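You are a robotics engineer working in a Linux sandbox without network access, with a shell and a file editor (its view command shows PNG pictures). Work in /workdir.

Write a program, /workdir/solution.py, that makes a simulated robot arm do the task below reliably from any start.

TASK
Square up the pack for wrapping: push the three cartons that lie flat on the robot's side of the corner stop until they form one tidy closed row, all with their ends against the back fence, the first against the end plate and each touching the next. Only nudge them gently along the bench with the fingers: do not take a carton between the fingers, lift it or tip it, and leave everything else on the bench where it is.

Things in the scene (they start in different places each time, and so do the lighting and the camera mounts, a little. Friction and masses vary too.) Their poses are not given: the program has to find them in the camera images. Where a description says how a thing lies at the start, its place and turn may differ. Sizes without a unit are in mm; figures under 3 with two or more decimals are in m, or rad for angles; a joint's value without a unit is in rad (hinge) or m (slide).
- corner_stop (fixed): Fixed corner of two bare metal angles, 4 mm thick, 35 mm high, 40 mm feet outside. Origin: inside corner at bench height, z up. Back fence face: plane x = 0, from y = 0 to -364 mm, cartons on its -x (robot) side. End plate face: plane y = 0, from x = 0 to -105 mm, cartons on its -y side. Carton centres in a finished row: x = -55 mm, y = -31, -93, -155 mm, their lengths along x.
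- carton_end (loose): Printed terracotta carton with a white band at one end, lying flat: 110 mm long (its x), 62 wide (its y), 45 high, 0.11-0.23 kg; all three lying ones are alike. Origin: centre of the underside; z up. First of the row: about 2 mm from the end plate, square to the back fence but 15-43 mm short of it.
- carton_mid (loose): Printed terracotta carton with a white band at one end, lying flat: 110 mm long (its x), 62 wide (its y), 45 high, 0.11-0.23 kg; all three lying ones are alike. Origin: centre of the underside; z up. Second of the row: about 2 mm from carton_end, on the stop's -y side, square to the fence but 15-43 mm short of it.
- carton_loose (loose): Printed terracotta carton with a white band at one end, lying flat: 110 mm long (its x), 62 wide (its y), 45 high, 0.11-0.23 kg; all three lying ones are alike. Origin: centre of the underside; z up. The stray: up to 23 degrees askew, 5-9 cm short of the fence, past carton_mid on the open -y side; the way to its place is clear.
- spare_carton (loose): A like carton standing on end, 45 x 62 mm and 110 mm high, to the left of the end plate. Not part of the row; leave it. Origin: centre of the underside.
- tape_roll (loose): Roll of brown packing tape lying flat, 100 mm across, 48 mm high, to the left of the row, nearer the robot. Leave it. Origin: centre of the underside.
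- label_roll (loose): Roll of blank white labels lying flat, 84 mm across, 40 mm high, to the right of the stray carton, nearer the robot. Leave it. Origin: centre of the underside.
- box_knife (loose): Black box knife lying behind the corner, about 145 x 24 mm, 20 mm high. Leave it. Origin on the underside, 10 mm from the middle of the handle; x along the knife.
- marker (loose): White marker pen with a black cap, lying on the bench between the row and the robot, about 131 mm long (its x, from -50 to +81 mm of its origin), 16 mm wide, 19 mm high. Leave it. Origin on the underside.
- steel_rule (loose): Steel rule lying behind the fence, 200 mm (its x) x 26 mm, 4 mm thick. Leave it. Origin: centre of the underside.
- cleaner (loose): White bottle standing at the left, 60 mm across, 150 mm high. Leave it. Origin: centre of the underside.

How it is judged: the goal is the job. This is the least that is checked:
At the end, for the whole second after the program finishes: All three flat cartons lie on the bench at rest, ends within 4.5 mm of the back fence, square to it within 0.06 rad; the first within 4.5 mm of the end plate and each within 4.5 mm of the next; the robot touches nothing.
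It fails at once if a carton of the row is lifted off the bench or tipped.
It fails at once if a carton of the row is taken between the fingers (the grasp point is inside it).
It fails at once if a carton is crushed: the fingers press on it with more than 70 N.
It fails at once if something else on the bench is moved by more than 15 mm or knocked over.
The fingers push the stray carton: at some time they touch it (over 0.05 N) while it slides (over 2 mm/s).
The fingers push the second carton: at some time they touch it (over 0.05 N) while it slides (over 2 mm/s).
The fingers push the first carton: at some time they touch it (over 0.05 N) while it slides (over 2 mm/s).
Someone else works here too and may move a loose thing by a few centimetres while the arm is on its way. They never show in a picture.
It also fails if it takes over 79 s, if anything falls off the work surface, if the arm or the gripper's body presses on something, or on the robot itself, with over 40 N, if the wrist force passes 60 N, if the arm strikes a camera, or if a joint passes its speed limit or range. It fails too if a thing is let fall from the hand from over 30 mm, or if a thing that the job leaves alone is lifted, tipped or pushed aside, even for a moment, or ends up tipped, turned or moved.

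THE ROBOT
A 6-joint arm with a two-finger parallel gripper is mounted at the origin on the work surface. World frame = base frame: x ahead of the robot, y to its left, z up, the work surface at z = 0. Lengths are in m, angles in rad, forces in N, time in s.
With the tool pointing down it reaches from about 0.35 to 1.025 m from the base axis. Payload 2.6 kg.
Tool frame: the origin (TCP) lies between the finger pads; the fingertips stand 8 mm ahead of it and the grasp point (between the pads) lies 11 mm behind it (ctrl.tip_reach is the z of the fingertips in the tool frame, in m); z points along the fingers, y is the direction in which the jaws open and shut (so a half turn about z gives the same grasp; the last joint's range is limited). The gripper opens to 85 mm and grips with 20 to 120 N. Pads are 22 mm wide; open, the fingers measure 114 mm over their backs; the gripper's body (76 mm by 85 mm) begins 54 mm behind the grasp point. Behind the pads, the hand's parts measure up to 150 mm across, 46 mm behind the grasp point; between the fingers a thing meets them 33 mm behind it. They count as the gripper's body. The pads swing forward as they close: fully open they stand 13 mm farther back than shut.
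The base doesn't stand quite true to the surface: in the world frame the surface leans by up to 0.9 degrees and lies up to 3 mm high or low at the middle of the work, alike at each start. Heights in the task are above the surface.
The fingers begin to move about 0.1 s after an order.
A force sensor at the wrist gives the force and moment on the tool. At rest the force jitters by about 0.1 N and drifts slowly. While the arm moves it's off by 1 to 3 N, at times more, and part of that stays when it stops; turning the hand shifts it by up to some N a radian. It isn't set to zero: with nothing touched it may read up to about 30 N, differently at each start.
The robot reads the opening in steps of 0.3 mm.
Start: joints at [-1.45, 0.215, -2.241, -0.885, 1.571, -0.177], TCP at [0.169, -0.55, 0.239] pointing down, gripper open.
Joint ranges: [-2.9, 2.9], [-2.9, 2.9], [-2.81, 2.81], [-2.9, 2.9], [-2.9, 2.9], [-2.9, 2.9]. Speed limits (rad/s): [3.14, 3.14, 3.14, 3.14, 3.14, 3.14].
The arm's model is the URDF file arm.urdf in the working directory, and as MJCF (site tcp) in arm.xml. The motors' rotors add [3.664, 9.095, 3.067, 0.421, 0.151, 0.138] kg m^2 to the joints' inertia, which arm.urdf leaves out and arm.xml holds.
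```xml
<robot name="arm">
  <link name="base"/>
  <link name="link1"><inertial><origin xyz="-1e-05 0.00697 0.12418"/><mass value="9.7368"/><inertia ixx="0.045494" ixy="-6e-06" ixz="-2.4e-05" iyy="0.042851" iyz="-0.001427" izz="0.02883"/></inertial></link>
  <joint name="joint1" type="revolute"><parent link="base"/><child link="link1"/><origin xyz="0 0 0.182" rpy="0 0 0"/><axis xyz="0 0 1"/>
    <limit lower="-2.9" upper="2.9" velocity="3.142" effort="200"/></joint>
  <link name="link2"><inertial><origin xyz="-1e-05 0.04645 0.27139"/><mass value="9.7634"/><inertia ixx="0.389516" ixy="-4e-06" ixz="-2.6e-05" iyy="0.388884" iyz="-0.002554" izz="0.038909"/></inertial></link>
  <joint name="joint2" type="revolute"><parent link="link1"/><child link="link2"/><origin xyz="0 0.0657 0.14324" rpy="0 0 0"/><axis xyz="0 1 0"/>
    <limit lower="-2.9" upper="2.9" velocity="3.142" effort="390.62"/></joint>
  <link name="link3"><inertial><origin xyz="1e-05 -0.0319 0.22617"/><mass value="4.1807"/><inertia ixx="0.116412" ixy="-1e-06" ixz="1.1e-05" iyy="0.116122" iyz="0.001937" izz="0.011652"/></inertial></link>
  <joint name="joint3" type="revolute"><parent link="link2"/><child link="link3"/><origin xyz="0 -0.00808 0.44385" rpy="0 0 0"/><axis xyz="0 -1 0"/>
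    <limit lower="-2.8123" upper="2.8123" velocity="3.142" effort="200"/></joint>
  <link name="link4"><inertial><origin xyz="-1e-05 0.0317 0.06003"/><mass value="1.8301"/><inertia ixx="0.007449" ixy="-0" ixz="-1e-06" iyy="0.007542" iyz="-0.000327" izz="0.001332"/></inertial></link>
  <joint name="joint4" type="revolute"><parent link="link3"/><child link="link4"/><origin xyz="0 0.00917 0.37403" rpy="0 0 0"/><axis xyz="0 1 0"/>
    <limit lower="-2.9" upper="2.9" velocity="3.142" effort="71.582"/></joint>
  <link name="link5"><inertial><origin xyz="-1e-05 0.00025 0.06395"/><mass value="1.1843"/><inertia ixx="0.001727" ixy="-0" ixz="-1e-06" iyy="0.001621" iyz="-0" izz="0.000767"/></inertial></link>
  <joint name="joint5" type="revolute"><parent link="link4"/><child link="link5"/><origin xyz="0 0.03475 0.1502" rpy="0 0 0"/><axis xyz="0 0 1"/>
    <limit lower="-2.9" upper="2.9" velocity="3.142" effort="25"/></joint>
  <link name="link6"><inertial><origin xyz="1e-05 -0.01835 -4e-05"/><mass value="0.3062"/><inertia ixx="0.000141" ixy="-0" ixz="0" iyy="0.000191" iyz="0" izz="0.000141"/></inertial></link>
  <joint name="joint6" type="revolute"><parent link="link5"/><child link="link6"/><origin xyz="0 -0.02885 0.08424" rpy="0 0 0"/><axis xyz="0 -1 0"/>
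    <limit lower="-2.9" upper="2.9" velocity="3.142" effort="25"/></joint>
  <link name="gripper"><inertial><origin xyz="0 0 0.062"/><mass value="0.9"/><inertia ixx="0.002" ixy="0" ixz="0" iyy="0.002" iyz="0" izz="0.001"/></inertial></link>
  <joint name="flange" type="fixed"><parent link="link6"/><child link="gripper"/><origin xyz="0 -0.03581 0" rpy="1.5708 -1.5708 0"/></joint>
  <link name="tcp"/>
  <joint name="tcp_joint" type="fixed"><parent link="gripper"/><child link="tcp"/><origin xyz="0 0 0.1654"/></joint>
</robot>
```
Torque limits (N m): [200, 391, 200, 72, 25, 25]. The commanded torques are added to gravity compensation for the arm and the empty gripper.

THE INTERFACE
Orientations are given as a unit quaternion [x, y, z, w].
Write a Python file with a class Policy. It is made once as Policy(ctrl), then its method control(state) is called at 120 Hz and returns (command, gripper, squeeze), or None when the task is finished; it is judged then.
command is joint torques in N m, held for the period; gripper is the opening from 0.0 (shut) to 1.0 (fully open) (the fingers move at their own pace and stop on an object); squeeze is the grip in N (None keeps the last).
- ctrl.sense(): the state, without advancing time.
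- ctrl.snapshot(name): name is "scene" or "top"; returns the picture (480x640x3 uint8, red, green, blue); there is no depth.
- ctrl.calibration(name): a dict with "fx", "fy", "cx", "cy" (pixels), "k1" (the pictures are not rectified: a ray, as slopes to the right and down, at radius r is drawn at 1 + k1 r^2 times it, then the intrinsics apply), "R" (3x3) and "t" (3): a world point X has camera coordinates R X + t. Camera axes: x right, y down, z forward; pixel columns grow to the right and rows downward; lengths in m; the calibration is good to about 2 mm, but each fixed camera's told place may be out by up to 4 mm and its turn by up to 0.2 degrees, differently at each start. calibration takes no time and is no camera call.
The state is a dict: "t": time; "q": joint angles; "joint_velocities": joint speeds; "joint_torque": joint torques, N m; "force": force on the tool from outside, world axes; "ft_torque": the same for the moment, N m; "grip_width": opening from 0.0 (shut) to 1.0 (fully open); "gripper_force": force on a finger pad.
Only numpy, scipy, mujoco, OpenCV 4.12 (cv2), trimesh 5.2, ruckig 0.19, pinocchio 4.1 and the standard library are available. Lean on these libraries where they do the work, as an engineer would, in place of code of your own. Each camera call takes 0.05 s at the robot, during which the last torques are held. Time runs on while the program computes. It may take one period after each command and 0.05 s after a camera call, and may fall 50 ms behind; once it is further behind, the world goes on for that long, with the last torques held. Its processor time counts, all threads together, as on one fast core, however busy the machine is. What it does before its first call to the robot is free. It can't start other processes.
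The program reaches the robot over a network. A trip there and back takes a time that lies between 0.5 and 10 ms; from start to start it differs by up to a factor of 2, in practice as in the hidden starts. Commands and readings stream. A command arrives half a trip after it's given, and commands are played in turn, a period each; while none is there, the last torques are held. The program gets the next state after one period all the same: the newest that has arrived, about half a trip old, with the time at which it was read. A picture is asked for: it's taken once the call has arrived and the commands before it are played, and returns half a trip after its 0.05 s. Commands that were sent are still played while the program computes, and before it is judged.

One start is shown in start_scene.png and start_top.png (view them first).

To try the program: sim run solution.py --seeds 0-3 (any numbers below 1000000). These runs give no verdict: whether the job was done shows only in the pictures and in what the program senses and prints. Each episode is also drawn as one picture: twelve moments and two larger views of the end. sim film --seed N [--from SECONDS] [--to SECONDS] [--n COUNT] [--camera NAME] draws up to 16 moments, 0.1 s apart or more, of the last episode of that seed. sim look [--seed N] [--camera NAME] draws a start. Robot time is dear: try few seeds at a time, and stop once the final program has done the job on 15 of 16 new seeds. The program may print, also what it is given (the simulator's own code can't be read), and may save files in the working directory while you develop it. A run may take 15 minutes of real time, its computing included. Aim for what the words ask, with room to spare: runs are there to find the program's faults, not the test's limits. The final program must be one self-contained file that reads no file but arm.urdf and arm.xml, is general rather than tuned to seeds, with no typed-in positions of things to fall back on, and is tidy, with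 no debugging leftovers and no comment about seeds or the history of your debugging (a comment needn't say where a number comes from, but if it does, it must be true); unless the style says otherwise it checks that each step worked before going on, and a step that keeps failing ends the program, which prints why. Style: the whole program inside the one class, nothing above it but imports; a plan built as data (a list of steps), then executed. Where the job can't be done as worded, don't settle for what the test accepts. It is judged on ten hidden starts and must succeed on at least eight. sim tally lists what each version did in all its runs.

View /workdir/start_scene.png

View /workdir/start_top.png

```bash
cd /workdir; ls -la; cat arm.xml; sim --help; sim run --help; sim look --help; sim film --help; nproc
```

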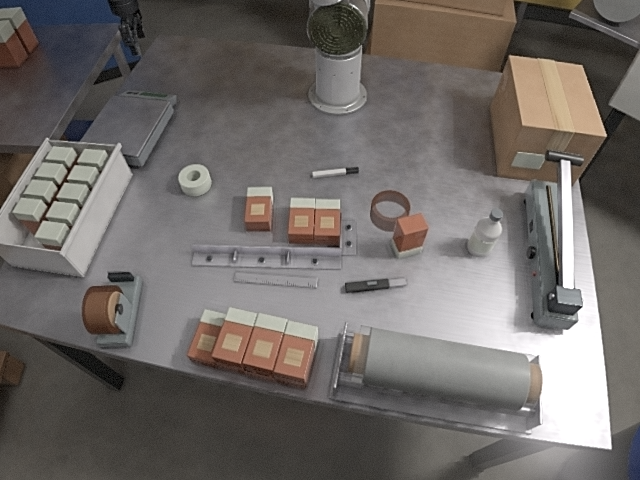

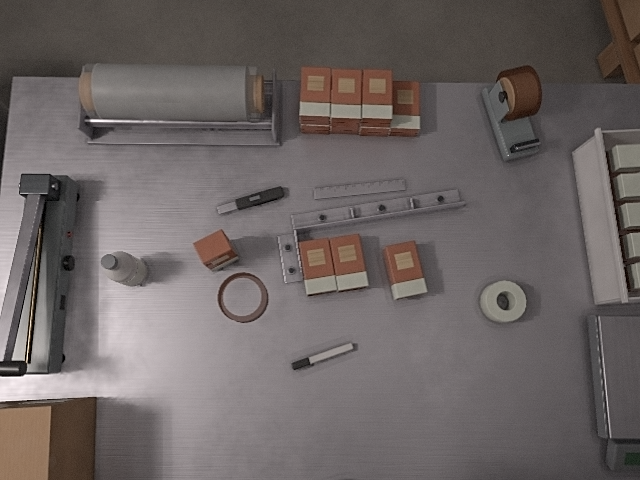

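```text
total 840
drwxr-xr-x  3 agent agent   4096 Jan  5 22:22 .
drwxr-xr-x 23 root  root    4096 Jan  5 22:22 ..
-rw-r--r--  1 agent agent   3045 Jan  1  1970 arm.urdf
-rw-r--r--  1 agent agent   2092 Jan  1  1970 arm.xml
drwxr-xr-x  2 agent agent   4096 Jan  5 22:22 pics
-rw-r--r--  1 agent agent 435469 Jan  1  1970 start_scene.png
-rw-r--r--  1 agent agent 399261 Jan  1  1970 start_top.png
<mujoco model="arm">
  <compiler angle="radian" eulerseq="XYZ"/>
  <worldbody>
    <body name="link1" pos="0 0 0.182" euler="0 0 0">
      <joint name="joint1" axis="0 0 1" range="-2.9 2.9" armature="3.66"/>
      <inertial pos="-1e-05 0.00697 0.12418" mass="9.7368" fullinertia="0.045494 0.042851 0.02883 -6e-06 -2.4e-05 -0.001427"/>
      <body name="link2" pos="0 0.0657 0.14324" euler="0 0 0">
        <joint name="joint2" axis="0 1 0" range="-2.9 2.9" armature="9.1"/>
        <inertial pos="-1e-05 0.04645 0.27139" mass="9.7634" fullinertia="0.389516 0.388884 0.038909 -4e-06 -2.6e-05 -0.002554"/>
        <body name="link3" pos="0 -0.00808 0.44385" euler="0 0 0">
          <joint name="joint3" axis="0 -1 0" range="-2.8123 2.8123" armature="3.07"/>
          <inertial pos="1e-05 -0.0319 0.22617" mass="4.1807" fullinertia="0.116412 0.116122 0.011652 -1e-06 1.1e-05 0.001937"/>
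          <body name="link4" pos="0 0.00917 0.37403" euler="0 0 0">
            <joint name="joint4" axis="0 1 0" range="-2.9 2.9" armature="0.421"/>
            <inertial pos="-1e-05 0.0317 0.06003" mass="1.8301" fullinertia="0.007449 0.007542 0.001332 -0 -1e-06 -0.000327"/>
            <body name="link5" pos="0 0.03475 0.1502" euler="0 0 0">
              <joint name="joint5" axis="0 0 1" range="-2.9 2.9" armature="0.151"/>
              <inertial pos="-1e-05 0.00025 0.06395" mass="1.1843" fullinertia="0.001727 0.001621 0.000767 -0 -1e-06 -0"/>
              <body name="link6" pos="0 -0.02885 0.08424" euler="0 0 0">
                <joint name="joint6" axis="0 -1 0" range="-2.9 2.9" armature="0.138"/>
                <inertial pos="1e-05 -0.01835 -4e-05" mass="0.3062" fullinertia="0.000141 0.000191 0.000141 -0 0 0"/>
                <body name="gripper" pos="0 -0.03581 0" euler="1.5708 -1.5708 0">
                  <inertial pos="0 0 0.062" mass="0.9" diaginertia="0.002 0.002 0.001"/>
                  <site name="tcp" pos="0 0 0.1654"/>
                </body>
              </body>
            </body>
          </body>
        </body>
      </body>
    </body>
  </worldbody>
</mujoco>usage: sim [-h] {run,look,film,tally} ...

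positional arguments:
  {run,look,film,tally}

options:
  -h, --help            show this help message and exit
usage: sim run [-h] [--seeds SEEDS] [--film] program

positional arguments:
  program

options:
  -h, --help     show this help message and exit
  --seeds SEEDS
  --film
usage: sim look [-h] [--seed SEED] [--camera CAMERA]

options:
  -h, --help       show this help message and exit
  --seed SEED
  --camera CAMERA
usage: sim film [-h] [--seed SEED] [--from START] [--to STOP] [--n N]
                [--camera CAMERA]

options:
  -h, --help       show this help message and exit
  --seed SEED
  --from START
  --to STOP
  --n N
  --camera CAMERA
4
```

```bash
cd /workdir; mkdir -p data; cat > grab.py <<'E'
import numpy as np, pickle, time, os
class Policy:
    def __init__(s, ctrl):
        s.c=ctrl; s.n=0
    def control(s, st):
        d={}
        for n in ("top","scene"):
            d[n]=[s.c.snapshot(n) for _ in range(2)]; d[n+"_cal"]=s.c.calibration(n)
        d["st"]=st
        k=len(os.listdir("data"))
        pickle.dump(d,open(f"data/g{abs(d['top_cal']['t'][0]):.6f}.pkl","wb"))
        print(st, d["top_cal"], d["scene_cal"], s.c.tip_reach, [a for a in dir(s.c) if a[0]!='_'])
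        return None
E
time sim run grab.py --seeds 0-11; ls data pics
```

```text
seed 0: ran (1.52 s)
  peaks (forces smoothed over 0.04 s; joint_speed as a share of its limit): {'wrist_N': 0.85, 'joint_speed': 0.01}
  printed:
    {'t': 0.0, 'q': array([-1.45050081,  0.22091288, -2.24643862, -0.8815887 ,  1.57080353,
           -0.1775118 ]), 'joint_velocities': array([ 9.66522204e-04, -5.58745873e-04, -1.95161289e-03, -8.08943400e-04,
           -1.60831776e-03, -6.32728780e-05]), 'joint_torque': array([ 1.91158418e-01, -3.47356275e+01,  2.14401101e+01, -5.63050438e+00,
            3.98532005e-03,  2.16863013e-03]), 'force': array([  3.94759256,   7.68843429, -12.88458017]), 'ft_torque': array([ 0.25366043, -0.01189366,  0.07146948]), 'gripper_force': 0.0, 'grip_width': 1.0014754098360654} {'fx': 547.8061259772423, 'fy': 547.8061259772423, 'cx': 318.9296347569375, 'cy': 246.61645699895257, 'k1': 0.01549697990956149, 'R': array([[-2.39559815e-02, -9.99712742e-01,  7.38219225e-04],
           [-9.78101990e-01,  2.32854040e-02, -2.06819456e-01],
           [ 2.06742855e-01, -5.67661674e-03, -9.78378847e-01]]), 't': array([0.07002087, 0.56223588, 1.05715678])} {'fx': 443.29843687031143, 'fy': 443.29843687031143, 'cx': 318.4722527825631, 'cy': 233.15784666417767, 'k1': -0.113558350725668, 'R': array([[-0.17612288,  0.98436397,  0.00288078],
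           [ 0.82739363,  0.14962188, -0.54132529],
           [-0.53329214, -0.09295623, -0.84080832]]), 't': array([ 0.02666204, -0.45731189,  1.45187243])} 0.008 ['IKError', 'calibration', 'sense', 'snapshot', 'tip_reach']
seed 1: ran (1.52 s)
  peaks (forces smoothed over 0.04 s; joint_speed as a share of its limit): {'wrist_N': 0.85, 'joint_speed': 0.01}
  printed:
    {'t': 0.0, 'q': array([-1.4504953 ,  0.22091793, -2.2464463 , -0.88159418,  1.57080508,
           -0.17749722]), 'joint_velocities': array([-3.62662915e-04,  3.78236935e-04, -1.66812061e-03, -8.89745327e-05,
            2.09038953e-03,  1.61385350e-03]), 'joint_torque': array([ 1.92375176e-01, -3.47429852e+01,  2.14428872e+01, -5.62967110e+00,
            1.01856500e-02,  5.14935539e-03]), 'force': array([ 1.17288353, -7.25748208, -3.32051719]), 'ft_torque': array([ 0.02422269, -0.00058575,  0.02175735]), 'gripper_force': 0.0, 'grip_width': 1.0014754098360654} {'fx': 547.8061259772423, 'fy': 547.8061259772423, 'cx': 318.9296347569375, 'cy': 246.61645699895257, 'k1': 0.01549697990956149, 'R': array([[-0.03998933, -0.99918529, -0.00544142],
           [-0.97594212,  0.04022607, -0.21428683],
           [ 0.21433113, -0.00325867, -0.97675562]]), 't': array([0.09183506, 0.55892001, 1.07799663])} {'fx': 443.29843687031143, 'fy': 443.29843687031143, 'cx': 318.4722527825631, 'cy': 233.15784666417767, 'k1': -0.113558350725668, 'R': array([[-0.12543347,  0.99209637,  0.00335203],
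           [ 0.82677758,  0.10639809, -0.55237512],
           [-0.548366  , -0.06651495, -0.83358892]]), 't': array([-0.0115617 , -0.45742462,  1.42677119])} 0.008 ['IKError', 'calibration', 'sense', 'snapshot', 'tip_reach']
seed 2: ran (1.52 s)
  peaks (forces smoothed over 0.04 s; joint_speed as a share of its limit): {'wrist_N': 0.85, 'joint_speed': 0.01}
  printed:
    {'t': 0.0, 'q': array([-1.45048789,  0.22091812, -2.24644276, -0.88158921,  1.57079909,
           -0.1774928 ]), 'joint_velocities': array([-0.00060236, -0.00082183,  0.00119554,  0.00068452,  0.00115904,
           -0.00147661]), 'joint_torque': array([ 1.91178575e-01, -3.47479311e+01,  2.14398908e+01, -5.63061623e+00,
            4.49445032e-03, -4.11752988e-03]), 'force': array([ -0.29424687,  -2.82485334, -11.03800361]), 'ft_torque': array([ 0.0572551 , -0.16684064,  0.04234981]), 'gripper_force': 0.0, 'grip_width': 1.0014754098360654} {'fx': 547.8061259772423, 'fy': 547.8061259772423, 'cx': 318.9296347569375, 'cy': 246.61645699895257, 'k1': 0.01549697990956149, 'R': array([[-0.1034313 , -0.99461791,  0.00609692],
           [-0.97242201,  0.09983105, -0.21078236],
           [ 0.20903925, -0.02773027, -0.977514  ]]), 't': array([0.11695396, 0.55761171, 1.08374339])} {'fx': 443.29843687031143, 'fy': 443.29843687031143, 'cx': 318.4722527825631, 'cy': 233.15784666417767, 'k1': -0.113558350725668, 'R': array([[-0.17955586,  0.98364251, -0.0143911 ],
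           [ 0.82345647,  0.14227945, -0.5492504 ],
           [-0.53821849, -0.11047157, -0.83553389]]), 't': array([ 0.04652852, -0.46754894,  1.45644478])} 0.008 ['IKError', 'calibration', 'sense', 'snapshot', 'tip_reach']
seed 3: ran (1.52 s)
  peaks (forces smoothed over 0.04 s; joint_speed as a share of its limit): {'wrist_N': 0.85, 'joint_speed': 0.01}
  printed:
    {'t': 0.0, 'q': array([-1.45049323,  0.22091713, -2.24644826, -0.88158984,  1.5708125 ,
           -0.17750013]), 'joint_velocities': array([-0.0009189 ,  0.00099977,  0.00018359,  0.00106714, -0.00038534,
           -0.00102523]), 'joint_torque': array([ 1.86482383e-01, -3.47562408e+01,  2.14386268e+01, -5.62432128e+00,
            7.14220528e-03, -8.80405266e-04]), 'force': array([ 3.60705506, -0.05502626,  0.25770365]), 'ft_torque': array([-0.00912036, -0.04572661,  0.03379356]), 'gripper_force': 0.0, 'grip_width': 1.0014754098360654} {'fx': 547.8061259772423, 'fy': 547.8061259772423, 'cx': 318.9296347569375, 'cy': 246.61645699895257, 'k1': 0.01549697990956149, 'R': array([[ 0.02294116, -0.99972673, -0.00449029],
           [-0.9833803 , -0.02175646, -0.18024938],
           [ 0.18010243,  0.0085508 , -0.98361069]]), 't': array([0.07123404, 0.54923835, 1.09616882])} {'fx': 443.29843687031143, 'fy': 443.29843687031143, 'cx': 318.4722527825631, 'cy': 233.15784666417767, 'k1': -0.113558350725668, 'R': array([[-0.16484405,  0.9862975 , -0.00660874],
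           [ 0.82645281,  0.13446526, -0.54671277],
           [-0.5383328 , -0.09558416, -0.83729414]]), 't': array([ 0.03669453, -0.46813808,  1.45426926])} 0.008 ['IKError', 'calibration', 'sense', 'snapshot', 'tip_reach']
seed 4: ran (1.52 s)
  peaks (forces smoothed over 0.04 s; joint_speed as a share of its limit): {'wrist_N': 0.85, 'joint_speed': 0.01}
  printed:
    {'t': 0.0, 'q': array([-1.450494  ,  0.22091816, -2.24644431, -0.88158542,  1.57080623,
           -0.1775005 ]), 'joint_velocities': array([-0.00020472,  0.00049456, -0.00057348, -0.00086695, -0.00089278,
            0.00039394]), 'joint_torque': array([ 1.90200043e-01, -3.47522846e+01,  2.14386016e+01, -5.62839114e+00,
           -5.23507470e-04, -3.14620750e-03]), 'force': array([-8.93119186, -0.71012404, -2.72274048]), 'ft_torque': array([-0.04064376,  0.24337081,  0.08282729]), 'gripper_force': 0.0, 'grip_width': 1.0014754098360654} {'fx': 547.8061259772423, 'fy': 547.8061259772423, 'cx': 318.9296347569375, 'cy': 246.61645699895257, 'k1': 0.01549697990956149, 'R': array([[ 0.08804573, -0.99609479,  0.00656697],
           [-0.97261239, -0.08739003, -0.21537902],
           [ 0.21511181,  0.01257609, -0.97650845]]), 't': array([0.02395679, 0.56888238, 1.08051894])} {'fx': 443.29843687031143, 'fy': 443.29843687031143, 'cx': 318.4722527825631, 'cy': 233.15784666417767, 'k1': -0.113558350725668, 'R': array([[-0.15307342,  0.98819144, -0.00679693],
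           [ 0.8156775 ,  0.12246168, -0.56539663],
           [-0.55788775, -0.0920913 , -0.82479116]]), 't': array([-0.00301339, -0.43804379,  1.46402103])} 0.008 ['IKError', 'calibration', 'sense', 'snapshot', 'tip_reach']
seed 5: ran (1.52 s)
  peaks (forces smoothed over 0.04 s; joint_speed as a share of its limit): {'wrist_N': 0.85, 'joint_speed': 0.01}
  printed:
    {'t': 0.0, 'q': array([-1.45049282,  0.22091232, -2.24644575, -0.88159824,  1.57080728,
           -0.17750743]), 'joint_velocities': array([ 5.27648563e-04,  2.06795982e-03, -9.63842128e-04, -1.72452845e-03,
            5.86768150e-04, -9.34941595e-05]), 'joint_torque': array([ 1.90755048e-01, -3.47625684e+01,  2.14329816e+01, -5.62580499e+00,
           -2.02946209e-03,  2.53649426e-03]), 'force': array([ 1.80144671, -9.05844741, -1.75598778]), 'ft_torque': array([-0.6197018 , -0.06946946, -0.28565446]), 'gripper_force': 0.0, 'grip_width': 1.0014754098360654} {'fx': 547.8061259772423, 'fy': 547.8061259772423, 'cx': 318.9296347569375, 'cy': 246.61645699895257, 'k1': 0.01549697990956149, 'R': array([[-1.05387095e-01, -9.94431258e-01,  1.82565123e-04],
           [-9.73604629e-01,  1.03142566e-01, -2.03606576e-01],
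           [ 2.02453913e-01, -2.16352518e-02, -9.79052771e-01]]), 't': array([0.11903379, 0.54665113, 1.07574109])} {'fx': 443.29843687031143, 'fy': 443.29843687031143, 'cx': 318.4722527825631, 'cy': 233.15784666417767, 'k1': -0.113558350725668, 'R': array([[-0.1828596 ,  0.98308842,  0.00997605],
           [ 0.82550637,  0.15904368, -0.5415204 ],
           [-0.53394906, -0.09078691, -0.84062842]]), 't': array([ 0.04216374, -0.46604528,  1.44252892])} 0.008 ['IKError', 'calibration', 'sense', 'snapshot', 'tip_reach']
seed 6: ran (1.52 s)
  peaks (forces smoothed over 0.04 s; joint_speed as a share of its limit): {'wrist_N': 0.85, 'joint_speed': 0.01}
  printed:
    {'t': 0.0, 'q': array([-1.45050131,  0.22091142, -2.24644595, -0.8815922 ,  1.57079726,
           -0.17749376]), 'joint_velocities': array([-0.00103373,  0.00169659,  0.00011484, -0.00101871, -0.00062141,
            0.00053734]), 'joint_torque': array([ 1.88455276e-01, -3.47528769e+01,  2.14395196e+01, -5.62313295e+00,
            9.86435224e-03,  2.43323948e-03]), 'force': array([-4.05512148, 10.19927902,  1.14372863]), 'ft_torque': array([ 0.31459303,  0.15034191, -0.28158942]), 'gripper_force': 0.0, 'grip_width': 1.0014754098360654} {'fx': 547.8061259772423, 'fy': 547.8061259772423, 'cx': 318.9296347569375, 'cy': 246.61645699895257, 'k1': 0.01549697990956149, 'R': array([[ 0.01180065, -0.99991591,  0.0053778 ],
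           [-0.9816783 , -0.01260797, -0.19012828],
           [ 0.19018009, -0.00303564, -0.98174453]]), 't': array([0.04830542, 0.57085059, 1.07681179])} {'fx': 443.29843687031143, 'fy': 443.29843687031143, 'cx': 318.4722527825631, 'cy': 233.15784666417767, 'k1': -0.113558350725668, 'R': array([[-0.14549503,  0.98935842, -0.00105221],
           [ 0.83139259,  0.12168793, -0.54219775],
           [-0.53629987, -0.07976187, -0.84025025]]), 't': array([ 0.00174218, -0.46007883,  1.44648382])} 0.008 ['IKError', 'calibration', 'sense', 'snapshot', 'tip_reach']
seed 7: ran (1.52 s)
  peaks (forces smoothed over 0.04 s; joint_speed as a share of its limit): {'wrist_N': 0.85, 'joint_speed': 0.01}
  printed:
    {'t': 0.0, 'q': array([-1.45049929,  0.22091835, -2.24644712, -0.88160035,  1.57080628,
           -0.17750564]), 'joint_velocities': array([-7.61117128e-04,  1.12014362e-04,  7.47975091e-05,  1.64123763e-04,
            1.58816871e-03, -1.17432731e-03]), 'joint_torque': array([ 1.90054348e-01, -3.47465507e+01,  2.14349717e+01, -5.61778191e+00,
            1.95104185e-04, -7.87886822e-03]), 'force': array([ 2.1371957 , -7.16912347,  0.80588   ]), 'ft_torque': array([-0.1634957 , -0.06098037, -0.07282037]), 'gripper_force': 0.0, 'grip_width': 1.0014754098360654} {'fx': 547.8061259772423, 'fy': 547.8061259772423, 'cx': 318.9296347569375, 'cy': 246.61645699895257, 'k1': 0.01549697990956149, 'R': array([[ 0.10676877, -0.99424024,  0.00931511],
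           [-0.97024737, -0.10623063, -0.21756631],
           [ 0.21730273,  0.01419133, -0.97600109]]), 't': array([0.01956084, 0.56445686, 1.05954367])} {'fx': 443.29843687031143, 'fy': 443.29843687031143, 'cx': 318.4722527825631, 'cy': 233.15784666417767, 'k1': -0.113558350725668, 'R': array([[-0.14652089,  0.98906868, -0.01657609],
           [ 0.82980549,  0.11377146, -0.54633223],
           [-0.53847421, -0.09380401, -0.83740452]]), 't': array([ 0.02782131, -0.46287519,  1.41846928])} 0.008 ['IKError', 'calibration', 'sense', 'snapshot', 'tip_reach']
seed 8: ran (1.52 s)
  peaks (forces smoothed over 0.04 s; joint_speed as a share of its limit): {'wrist_N': 0.85, 'joint_speed': 0.01}
  printed:
    {'t': 0.0, 'q': array([-1.45049496,  0.22091456, -2.24645577, -0.88158611,  1.57081005,
           -0.17749203]), 'joint_velocities': array([-6.58990821e-04,  6.62124094e-04,  6.44532343e-05,  1.71640124e-05,
            3.29974667e-05,  4.05642761e-04]), 'joint_torque': array([ 1.89210997e-01, -3.47573892e+01,  2.14303022e+01, -5.61795234e+00,
           -1.21844856e-03, -2.04796335e-03]), 'force': array([-0.13407859,  0.43106119,  6.45167127]), 'ft_torque': array([ 0.09990739, -0.03328281,  0.00612149]), 'gripper_force': 0.0, 'grip_width': 1.0014754098360654} {'fx': 547.8061259772423, 'fy': 547.8061259772423, 'cx': 318.9296347569375, 'cy': 246.61645699895257, 'k1': 0.01549697990956149, 'R': array([[ 0.02335601, -0.9991994 ,  0.03248148],
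           [-0.98144735, -0.02910158, -0.18951041],
           [ 0.19030395, -0.02745266, -0.98134131]]), 't': array([0.03671197, 0.56617652, 1.08133096])} {'fx': 443.29843687031143, 'fy': 443.29843687031143, 'cx': 318.4722527825631, 'cy': 233.15784666417767, 'k1': -0.113558350725668, 'R': array([[-0.16526875,  0.98616592, -0.01276788],
           [ 0.80097406,  0.12665706, -0.58514831],
           [-0.57543618, -0.10693348, -0.81082577]]), 't': array([ 0.03586714, -0.42771361,  1.46121681])} 0.008 ['IKError', 'calibration', 'sense', 'snapshot', 'tip_reach']
seed 9: ran (1.52 s)
  peaks (forces smoothed over 0.04 s; joint_speed as a share of its limit): {'wrist_N': 0.85, 'joint_speed': 0.01}
  printed:
    {'t': 0.0, 'q': array([-1.45048832,  0.22091016, -2.24643718, -0.88157938,  1.57079753,
           -0.17749647]), 'joint_velocities': array([-0.00136762, -0.00056889, -0.00059291, -0.00012978,  0.00032296,
           -0.00098213]), 'joint_torque': array([ 1.86502544e-01, -3.47492199e+01,  2.14400998e+01, -5.63342905e+00,
           -1.01875258e-03,  7.28084300e-03]), 'force': array([-4.00726655, -2.68408694, -5.7574133 ]), 'ft_torque': array([-0.07927538,  0.01444422,  0.04413779]), 'gripper_force': 0.0, 'grip_width': 1.0014754098360654} {'fx': 547.8061259772423, 'fy': 547.8061259772423, 'cx': 318.9296347569375, 'cy': 246.61645699895257, 'k1': 0.01549697990956149, 'R': array([[-0.0448767 , -0.99898997, -0.00226218],
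           [-0.97576309,  0.04431856, -0.21429479],
           [ 0.2141786 , -0.00740949, -0.97676641]]), 't': array([0.08886854, 0.56729351, 1.08021417])} {'fx': 443.29843687031143, 'fy': 443.29843687031143, 'cx': 318.4722527825631, 'cy': 233.15784666417767, 'k1': -0.113558350725668, 'R': array([[-0.17453883,  0.98464839,  0.00193576],
           [ 0.82078929,  0.14657856, -0.55210476],
           [-0.54391281, -0.09477487, -0.8337725 ]]), 't': array([ 0.02148227, -0.46118017,  1.4409112 ])} 0.008 ['IKError', 'calibration', 'sense', 'snapshot', 'tip_reach']
seed 10: ran (1.52 s)
  peaks (forces smoothed over 0.04 s; joint_speed as a share of its limit): {'wrist_N': 0.85, 'joint_speed': 0.01}
  printed:
    {'t': 0.0, 'q': array([-1.45049537,  0.22092367, -2.24644582, -0.88158585,  1.57080781,
           -0.17750469]), 'joint_velocities': array([ 6.28996791e-04,  6.08464413e-04,  1.16621542e-03, -6.56681775e-04,
            4.74441519e-04,  2.91926173e-05]), 'joint_torque': array([ 1.86667804e-01, -3.47545922e+01,  2.14344195e+01, -5.62336491e+00,
            1.17054536e-02,  1.50693610e-04]), 'force': array([ 2.53386044, 13.27793196,  7.73801967]), 'ft_torque': array([-0.16436578,  0.30896217, -0.46749066]), 'gripper_force': 0.0, 'grip_width': 1.0014754098360654} {'fx': 547.8061259772423, 'fy': 547.8061259772423, 'cx': 318.9296347569375, 'cy': 246.61645699895257, 'k1': 0.01549697990956149, 'R': array([[ 0.02453941, -0.99958728,  0.01493615],
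           [-0.98556243, -0.02669339, -0.16719499],
           [ 0.16752468, -0.01061765, -0.98581071]]), 't': array([0.03856848, 0.54816512, 1.10760882])} {'fx': 443.29843687031143, 'fy': 443.29843687031143, 'cx': 318.4722527825631, 'cy': 233.15784666417767, 'k1': -0.113558350725668, 'R': array([[-0.17294873,  0.98493018, -0.00113016],
           [ 0.83631066,  0.14624559, -0.52839068],
           [-0.52026265, -0.09232967, -0.84900059]]), 't': array([ 0.02430984, -0.49080127,  1.43351042])} 0.008 ['IKError', 'calibration', 'sense', 'snapshot', 'tip_reach']
seed 11: ran (1.52 s)
  peaks (forces smoothed over 0.04 s; joint_speed as a share of its limit): {'wrist_N': 0.85, 'joint_speed': 0.01}
  printed:
    {'t': 0.0, 'q': array([-1.45048864,  0.22091606, -2.24645358, -0.88160377,  1.57080795,
           -0.17749261]), 'joint_velocities': array([ 0.0007981 , -0.00047073, -0.0017429 , -0.00163112, -0.00029119,
           -0.00049893]), 'joint_torque': array([ 1.86136109e-01, -3.47548856e+01,  2.14310144e+01, -5.61852740e+00,
            6.73118243e-03, -1.19393661e-02]), 'force': array([-5.98427721,  3.79856524, -4.54264746]), 'ft_torque': array([ 0.03157591, -0.00241913, -0.03833086]), 'gripper_force': 0.0, 'grip_width': 1.0014754098360654} {'fx': 547.8061259772423, 'fy': 547.8061259772423, 'cx': 318.9296347569375, 'cy': 246.61645699895257, 'k1': 0.01549697990956149, 'R': array([[ 0.05983739, -0.99820711,  0.00142994],
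           [-0.97681503, -0.05884991, -0.20583752],
           [ 0.20555263,  0.01091999, -0.97858514]]), 't': array([0.04410249, 0.56495062, 1.09005532])} {'fx': 443.29843687031143, 'fy': 443.29843687031143, 'cx': 318.4722527825631, 'cy': 233.15784666417767, 'k1': -0.113558350725668, 'R': array([[-1.94898332e-01,  9.80823191e-01, -7.13202784e-04],
           [ 8.18413068e-01,  1.62225145e-01, -5.51255886e-01],
           [-5.40568858e-01, -1.08022547e-01, -8.34335927e-01]]), 't': array([ 0.03599919, -0.44542903,  1.44446432])} 0.008 ['IKError', 'calibration', 'sense', 'snapshot', 'tip_reach']
12 run
data:
g0.019561.pkl
g0.023957.pkl
g0.036712.pkl
g0.038568.pkl
g0.044102.pkl
g0.048305.pkl
g0.070021.pkl
g0.071234.pkl
g0.088869.pkl
g0.091835.pkl
g0.116954.pkl
g0.119034.pkl

pics:

real	0m13.793s
user	0m0.025s
sys	0m0.008s
```

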